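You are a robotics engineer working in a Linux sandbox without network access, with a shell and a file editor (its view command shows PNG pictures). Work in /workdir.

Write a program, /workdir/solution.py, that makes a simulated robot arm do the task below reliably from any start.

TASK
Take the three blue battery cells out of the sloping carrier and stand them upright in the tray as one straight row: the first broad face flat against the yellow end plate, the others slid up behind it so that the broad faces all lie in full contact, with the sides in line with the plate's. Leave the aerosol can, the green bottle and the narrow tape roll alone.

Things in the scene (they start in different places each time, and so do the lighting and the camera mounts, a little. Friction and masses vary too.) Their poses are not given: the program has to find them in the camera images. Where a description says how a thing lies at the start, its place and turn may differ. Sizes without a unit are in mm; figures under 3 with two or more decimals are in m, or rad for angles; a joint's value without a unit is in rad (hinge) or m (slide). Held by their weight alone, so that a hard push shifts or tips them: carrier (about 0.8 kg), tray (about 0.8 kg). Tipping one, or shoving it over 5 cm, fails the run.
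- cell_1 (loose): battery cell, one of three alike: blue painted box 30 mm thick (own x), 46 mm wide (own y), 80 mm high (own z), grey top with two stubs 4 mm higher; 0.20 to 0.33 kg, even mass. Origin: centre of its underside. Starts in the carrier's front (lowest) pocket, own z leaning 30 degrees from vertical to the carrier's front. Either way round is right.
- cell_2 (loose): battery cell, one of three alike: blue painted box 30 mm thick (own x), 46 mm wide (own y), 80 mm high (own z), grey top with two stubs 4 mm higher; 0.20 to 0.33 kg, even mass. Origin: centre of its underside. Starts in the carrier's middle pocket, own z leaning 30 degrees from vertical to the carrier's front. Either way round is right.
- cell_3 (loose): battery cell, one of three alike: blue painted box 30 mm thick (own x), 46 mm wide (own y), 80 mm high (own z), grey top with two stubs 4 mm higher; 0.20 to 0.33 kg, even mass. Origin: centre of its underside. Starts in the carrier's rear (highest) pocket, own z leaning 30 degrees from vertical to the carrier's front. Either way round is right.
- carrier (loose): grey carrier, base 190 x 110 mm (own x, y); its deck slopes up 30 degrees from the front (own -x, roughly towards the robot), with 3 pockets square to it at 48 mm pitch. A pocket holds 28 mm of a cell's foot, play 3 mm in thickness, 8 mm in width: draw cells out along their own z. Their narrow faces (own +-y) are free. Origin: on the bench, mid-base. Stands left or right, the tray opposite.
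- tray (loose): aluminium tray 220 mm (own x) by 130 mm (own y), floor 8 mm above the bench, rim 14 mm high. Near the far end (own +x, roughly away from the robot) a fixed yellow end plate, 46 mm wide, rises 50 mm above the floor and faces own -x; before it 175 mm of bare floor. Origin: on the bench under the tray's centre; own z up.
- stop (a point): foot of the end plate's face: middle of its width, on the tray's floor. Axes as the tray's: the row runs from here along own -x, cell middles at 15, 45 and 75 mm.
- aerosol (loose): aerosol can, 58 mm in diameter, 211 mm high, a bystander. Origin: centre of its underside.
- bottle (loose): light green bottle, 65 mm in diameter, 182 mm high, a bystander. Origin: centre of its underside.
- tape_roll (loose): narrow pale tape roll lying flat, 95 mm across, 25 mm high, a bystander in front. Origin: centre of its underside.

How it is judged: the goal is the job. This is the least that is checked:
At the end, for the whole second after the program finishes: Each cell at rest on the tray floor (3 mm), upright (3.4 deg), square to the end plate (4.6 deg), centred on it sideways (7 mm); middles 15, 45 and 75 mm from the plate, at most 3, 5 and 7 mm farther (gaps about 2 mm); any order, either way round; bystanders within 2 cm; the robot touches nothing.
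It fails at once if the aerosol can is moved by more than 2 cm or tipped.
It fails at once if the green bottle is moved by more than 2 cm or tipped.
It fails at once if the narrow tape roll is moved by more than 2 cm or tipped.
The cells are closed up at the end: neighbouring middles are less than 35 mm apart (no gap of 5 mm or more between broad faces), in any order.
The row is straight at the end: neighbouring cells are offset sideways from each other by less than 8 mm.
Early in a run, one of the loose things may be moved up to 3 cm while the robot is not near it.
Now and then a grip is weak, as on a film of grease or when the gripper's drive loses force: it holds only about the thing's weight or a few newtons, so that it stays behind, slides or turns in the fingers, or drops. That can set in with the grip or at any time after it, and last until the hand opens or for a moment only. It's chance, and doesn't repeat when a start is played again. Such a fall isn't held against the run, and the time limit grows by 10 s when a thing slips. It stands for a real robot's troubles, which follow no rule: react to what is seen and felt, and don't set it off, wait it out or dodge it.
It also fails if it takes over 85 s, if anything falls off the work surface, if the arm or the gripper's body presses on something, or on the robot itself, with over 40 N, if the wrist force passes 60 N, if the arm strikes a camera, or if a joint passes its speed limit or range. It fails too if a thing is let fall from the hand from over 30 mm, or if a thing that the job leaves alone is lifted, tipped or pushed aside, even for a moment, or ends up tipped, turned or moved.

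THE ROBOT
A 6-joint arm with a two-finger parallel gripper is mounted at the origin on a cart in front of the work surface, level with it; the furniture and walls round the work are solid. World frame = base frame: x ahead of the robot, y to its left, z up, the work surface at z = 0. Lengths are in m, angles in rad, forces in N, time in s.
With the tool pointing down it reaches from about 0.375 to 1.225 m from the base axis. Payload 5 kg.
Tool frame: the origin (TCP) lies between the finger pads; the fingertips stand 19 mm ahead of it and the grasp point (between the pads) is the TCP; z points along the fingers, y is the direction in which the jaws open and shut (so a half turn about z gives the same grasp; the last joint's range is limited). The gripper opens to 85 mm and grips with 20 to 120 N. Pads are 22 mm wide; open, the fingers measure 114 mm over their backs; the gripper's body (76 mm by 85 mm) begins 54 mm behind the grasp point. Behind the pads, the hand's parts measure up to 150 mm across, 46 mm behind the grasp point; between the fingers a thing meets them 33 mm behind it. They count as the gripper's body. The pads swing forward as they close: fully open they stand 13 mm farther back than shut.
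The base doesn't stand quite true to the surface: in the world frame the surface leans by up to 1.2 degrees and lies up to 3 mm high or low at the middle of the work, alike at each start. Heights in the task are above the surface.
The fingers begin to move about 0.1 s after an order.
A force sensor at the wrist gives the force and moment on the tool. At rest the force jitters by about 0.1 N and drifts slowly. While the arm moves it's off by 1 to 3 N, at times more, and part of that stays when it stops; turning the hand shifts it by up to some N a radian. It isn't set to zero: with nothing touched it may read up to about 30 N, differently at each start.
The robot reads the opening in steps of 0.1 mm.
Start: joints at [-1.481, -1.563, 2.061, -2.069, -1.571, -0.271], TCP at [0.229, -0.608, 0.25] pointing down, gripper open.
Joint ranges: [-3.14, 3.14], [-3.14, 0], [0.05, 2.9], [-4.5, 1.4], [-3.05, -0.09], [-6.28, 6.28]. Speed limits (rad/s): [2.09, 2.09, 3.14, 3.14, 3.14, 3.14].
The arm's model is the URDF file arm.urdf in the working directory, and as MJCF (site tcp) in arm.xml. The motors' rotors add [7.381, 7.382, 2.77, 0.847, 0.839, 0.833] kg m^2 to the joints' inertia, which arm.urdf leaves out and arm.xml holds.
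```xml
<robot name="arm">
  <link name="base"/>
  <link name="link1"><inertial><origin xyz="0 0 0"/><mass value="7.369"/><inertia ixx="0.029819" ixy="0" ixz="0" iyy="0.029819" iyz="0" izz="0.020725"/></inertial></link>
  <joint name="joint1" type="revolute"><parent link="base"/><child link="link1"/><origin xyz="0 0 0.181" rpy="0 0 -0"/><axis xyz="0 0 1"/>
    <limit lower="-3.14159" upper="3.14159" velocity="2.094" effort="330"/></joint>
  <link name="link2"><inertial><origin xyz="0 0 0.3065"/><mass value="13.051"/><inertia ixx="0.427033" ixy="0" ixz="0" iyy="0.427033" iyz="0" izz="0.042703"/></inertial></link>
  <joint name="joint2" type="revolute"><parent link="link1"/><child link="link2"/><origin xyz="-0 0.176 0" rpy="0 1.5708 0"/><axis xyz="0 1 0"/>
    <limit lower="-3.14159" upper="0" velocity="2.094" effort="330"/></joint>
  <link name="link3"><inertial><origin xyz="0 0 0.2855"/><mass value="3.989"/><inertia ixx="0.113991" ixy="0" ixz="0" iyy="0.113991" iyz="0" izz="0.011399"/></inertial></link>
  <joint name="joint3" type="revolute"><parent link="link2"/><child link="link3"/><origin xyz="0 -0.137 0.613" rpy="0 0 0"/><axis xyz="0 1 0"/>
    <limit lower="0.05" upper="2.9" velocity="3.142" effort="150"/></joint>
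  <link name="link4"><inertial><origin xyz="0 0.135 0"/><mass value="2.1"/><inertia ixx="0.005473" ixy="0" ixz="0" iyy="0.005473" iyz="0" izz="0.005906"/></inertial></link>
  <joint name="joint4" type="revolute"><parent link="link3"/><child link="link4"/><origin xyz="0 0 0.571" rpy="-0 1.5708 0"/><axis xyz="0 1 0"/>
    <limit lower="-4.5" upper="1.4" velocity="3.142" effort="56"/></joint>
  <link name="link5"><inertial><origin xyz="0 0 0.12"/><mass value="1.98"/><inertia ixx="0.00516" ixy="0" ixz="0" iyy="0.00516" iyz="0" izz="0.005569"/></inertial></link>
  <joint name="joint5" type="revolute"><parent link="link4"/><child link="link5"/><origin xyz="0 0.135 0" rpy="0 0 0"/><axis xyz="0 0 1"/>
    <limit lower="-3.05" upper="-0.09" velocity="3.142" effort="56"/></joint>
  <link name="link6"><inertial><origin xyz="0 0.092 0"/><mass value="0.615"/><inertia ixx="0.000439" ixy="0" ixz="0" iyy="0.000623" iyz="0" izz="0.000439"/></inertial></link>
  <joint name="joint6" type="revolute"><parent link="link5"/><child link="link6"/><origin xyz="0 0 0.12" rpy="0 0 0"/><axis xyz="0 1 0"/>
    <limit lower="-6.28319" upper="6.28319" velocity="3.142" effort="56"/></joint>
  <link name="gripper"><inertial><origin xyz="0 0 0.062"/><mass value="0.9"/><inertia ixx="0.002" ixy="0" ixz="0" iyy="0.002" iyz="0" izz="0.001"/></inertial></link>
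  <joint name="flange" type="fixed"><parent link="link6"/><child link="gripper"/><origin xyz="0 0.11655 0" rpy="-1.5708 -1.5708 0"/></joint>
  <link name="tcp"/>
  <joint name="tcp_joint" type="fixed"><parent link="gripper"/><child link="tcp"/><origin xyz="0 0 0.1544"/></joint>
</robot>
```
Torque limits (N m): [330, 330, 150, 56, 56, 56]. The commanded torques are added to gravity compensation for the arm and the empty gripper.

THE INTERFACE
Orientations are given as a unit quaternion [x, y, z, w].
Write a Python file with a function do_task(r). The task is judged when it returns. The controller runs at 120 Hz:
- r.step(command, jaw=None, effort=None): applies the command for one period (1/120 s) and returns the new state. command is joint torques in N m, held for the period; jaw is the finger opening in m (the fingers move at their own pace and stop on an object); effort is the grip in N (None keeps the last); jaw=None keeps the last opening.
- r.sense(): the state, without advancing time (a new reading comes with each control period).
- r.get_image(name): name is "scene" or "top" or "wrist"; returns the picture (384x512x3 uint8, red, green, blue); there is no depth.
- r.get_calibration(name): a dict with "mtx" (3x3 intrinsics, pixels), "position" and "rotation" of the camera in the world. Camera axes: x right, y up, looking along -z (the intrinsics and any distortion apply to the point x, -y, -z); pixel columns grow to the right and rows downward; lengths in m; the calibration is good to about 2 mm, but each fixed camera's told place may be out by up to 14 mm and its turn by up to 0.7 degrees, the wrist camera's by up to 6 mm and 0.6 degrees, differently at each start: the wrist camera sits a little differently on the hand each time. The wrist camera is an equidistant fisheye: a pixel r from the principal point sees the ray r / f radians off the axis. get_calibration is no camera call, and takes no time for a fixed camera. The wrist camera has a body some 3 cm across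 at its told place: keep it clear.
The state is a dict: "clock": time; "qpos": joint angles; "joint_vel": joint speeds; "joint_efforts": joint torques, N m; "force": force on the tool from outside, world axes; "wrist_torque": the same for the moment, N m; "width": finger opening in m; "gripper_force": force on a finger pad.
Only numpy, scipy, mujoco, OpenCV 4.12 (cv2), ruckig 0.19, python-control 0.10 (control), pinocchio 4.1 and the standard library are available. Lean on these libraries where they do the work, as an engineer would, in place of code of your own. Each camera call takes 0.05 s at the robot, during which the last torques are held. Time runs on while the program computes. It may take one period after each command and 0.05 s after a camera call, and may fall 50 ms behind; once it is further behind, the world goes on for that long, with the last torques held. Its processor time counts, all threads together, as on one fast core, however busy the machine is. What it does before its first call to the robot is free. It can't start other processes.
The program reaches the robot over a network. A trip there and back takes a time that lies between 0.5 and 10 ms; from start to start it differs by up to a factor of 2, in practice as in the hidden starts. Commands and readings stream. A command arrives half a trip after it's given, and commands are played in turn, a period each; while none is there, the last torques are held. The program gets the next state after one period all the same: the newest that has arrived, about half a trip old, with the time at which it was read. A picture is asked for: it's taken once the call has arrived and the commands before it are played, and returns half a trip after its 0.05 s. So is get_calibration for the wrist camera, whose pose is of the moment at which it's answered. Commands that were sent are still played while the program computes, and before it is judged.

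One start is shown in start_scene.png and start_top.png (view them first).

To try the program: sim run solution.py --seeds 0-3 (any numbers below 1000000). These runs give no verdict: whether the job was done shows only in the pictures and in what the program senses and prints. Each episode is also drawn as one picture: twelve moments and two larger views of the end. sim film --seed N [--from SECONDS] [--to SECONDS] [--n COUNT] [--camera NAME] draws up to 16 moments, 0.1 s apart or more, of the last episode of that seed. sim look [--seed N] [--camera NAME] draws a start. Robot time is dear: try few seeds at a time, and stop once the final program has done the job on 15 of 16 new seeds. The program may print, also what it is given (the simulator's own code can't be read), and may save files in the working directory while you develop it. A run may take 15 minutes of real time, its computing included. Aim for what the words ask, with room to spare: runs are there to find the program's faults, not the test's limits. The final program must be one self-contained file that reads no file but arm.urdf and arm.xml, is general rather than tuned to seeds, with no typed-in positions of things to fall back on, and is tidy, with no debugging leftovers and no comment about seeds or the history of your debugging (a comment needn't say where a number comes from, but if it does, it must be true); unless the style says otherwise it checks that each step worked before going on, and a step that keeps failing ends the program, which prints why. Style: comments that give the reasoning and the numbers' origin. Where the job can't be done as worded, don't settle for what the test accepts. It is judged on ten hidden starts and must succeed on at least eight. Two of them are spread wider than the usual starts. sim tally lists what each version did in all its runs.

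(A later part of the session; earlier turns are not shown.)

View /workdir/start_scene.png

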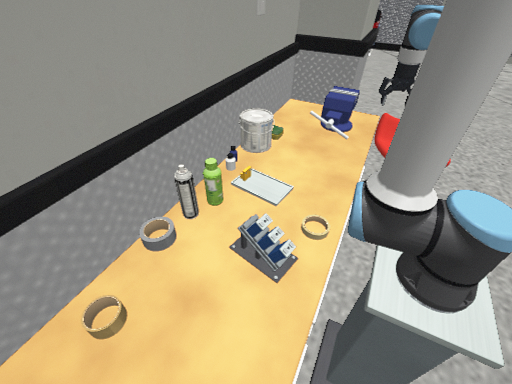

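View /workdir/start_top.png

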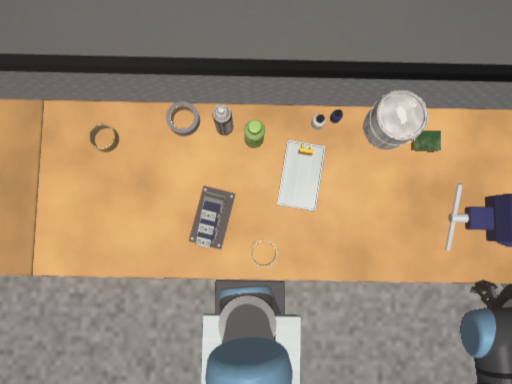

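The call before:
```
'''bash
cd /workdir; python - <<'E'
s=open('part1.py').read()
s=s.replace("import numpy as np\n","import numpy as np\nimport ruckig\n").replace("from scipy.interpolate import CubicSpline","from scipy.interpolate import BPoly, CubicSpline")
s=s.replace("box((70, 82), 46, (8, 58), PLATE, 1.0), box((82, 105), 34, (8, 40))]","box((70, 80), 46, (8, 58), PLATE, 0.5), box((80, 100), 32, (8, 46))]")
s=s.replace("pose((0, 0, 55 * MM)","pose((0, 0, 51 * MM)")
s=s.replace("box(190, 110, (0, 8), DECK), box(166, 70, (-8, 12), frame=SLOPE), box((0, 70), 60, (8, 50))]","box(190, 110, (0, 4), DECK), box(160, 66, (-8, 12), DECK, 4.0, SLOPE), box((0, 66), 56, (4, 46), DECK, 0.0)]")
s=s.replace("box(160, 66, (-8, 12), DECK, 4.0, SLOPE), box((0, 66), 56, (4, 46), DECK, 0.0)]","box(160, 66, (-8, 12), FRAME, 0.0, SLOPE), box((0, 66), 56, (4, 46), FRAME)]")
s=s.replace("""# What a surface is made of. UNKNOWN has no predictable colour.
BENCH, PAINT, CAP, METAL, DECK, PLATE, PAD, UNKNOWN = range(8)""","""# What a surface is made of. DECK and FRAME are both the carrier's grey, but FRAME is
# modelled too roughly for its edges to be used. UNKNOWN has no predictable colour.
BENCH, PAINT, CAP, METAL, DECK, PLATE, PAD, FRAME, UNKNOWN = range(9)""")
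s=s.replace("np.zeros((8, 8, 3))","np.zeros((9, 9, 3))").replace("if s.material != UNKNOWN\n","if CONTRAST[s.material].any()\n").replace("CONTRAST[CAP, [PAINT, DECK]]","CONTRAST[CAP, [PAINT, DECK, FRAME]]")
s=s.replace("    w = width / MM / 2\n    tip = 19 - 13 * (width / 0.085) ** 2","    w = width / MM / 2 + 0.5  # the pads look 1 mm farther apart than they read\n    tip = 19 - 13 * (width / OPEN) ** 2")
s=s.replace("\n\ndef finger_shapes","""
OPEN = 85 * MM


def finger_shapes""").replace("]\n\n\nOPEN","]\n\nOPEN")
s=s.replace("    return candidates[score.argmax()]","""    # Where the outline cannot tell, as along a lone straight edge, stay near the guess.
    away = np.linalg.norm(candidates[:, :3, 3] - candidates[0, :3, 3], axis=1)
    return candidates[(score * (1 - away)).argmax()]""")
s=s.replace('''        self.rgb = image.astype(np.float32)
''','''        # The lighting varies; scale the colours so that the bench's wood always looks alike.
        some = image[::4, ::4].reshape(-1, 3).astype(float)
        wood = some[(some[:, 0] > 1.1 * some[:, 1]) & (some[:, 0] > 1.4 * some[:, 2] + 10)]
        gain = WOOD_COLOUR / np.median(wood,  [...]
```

View /workdir/m.png

```text
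0.640979116 [ 0.596 -0.148] [0.46 0.14] 37
0.6736021819999998 [0.584 0.188] [ 0.44  -0.144] 39
0.6861562079999999 [ 0.524 -0.156] [0.512 0.268] 34
0.690871644 [0.564 0.244] [ 0.448 -0.112] 35
0.694681836 [ 0.456 -0.192] [0.484 0.252] 38
0.6597124289999998 [0.596 0.128] [ 0.552 -0.196] 39
0.669173764 [ 0.528 -0.084] [0.52 0.28] 38
0.678758073 [0.592 0.148] [ 0.456 -0.184] 39
0.657380098 [ 0.524 -0.192] [0.492 0.24 ] 36
0.626915253 [0.504 0.224] [ 0.492 -0.188] 39
0.6317018150000004 [0.584 0.188] [ 0.44  -0.144] 38
0.6346143899999994 [0.584 0.188] [ 0.44  -0.144] 38
0.008745716521065271 -0.002 0.004000000000000028
```

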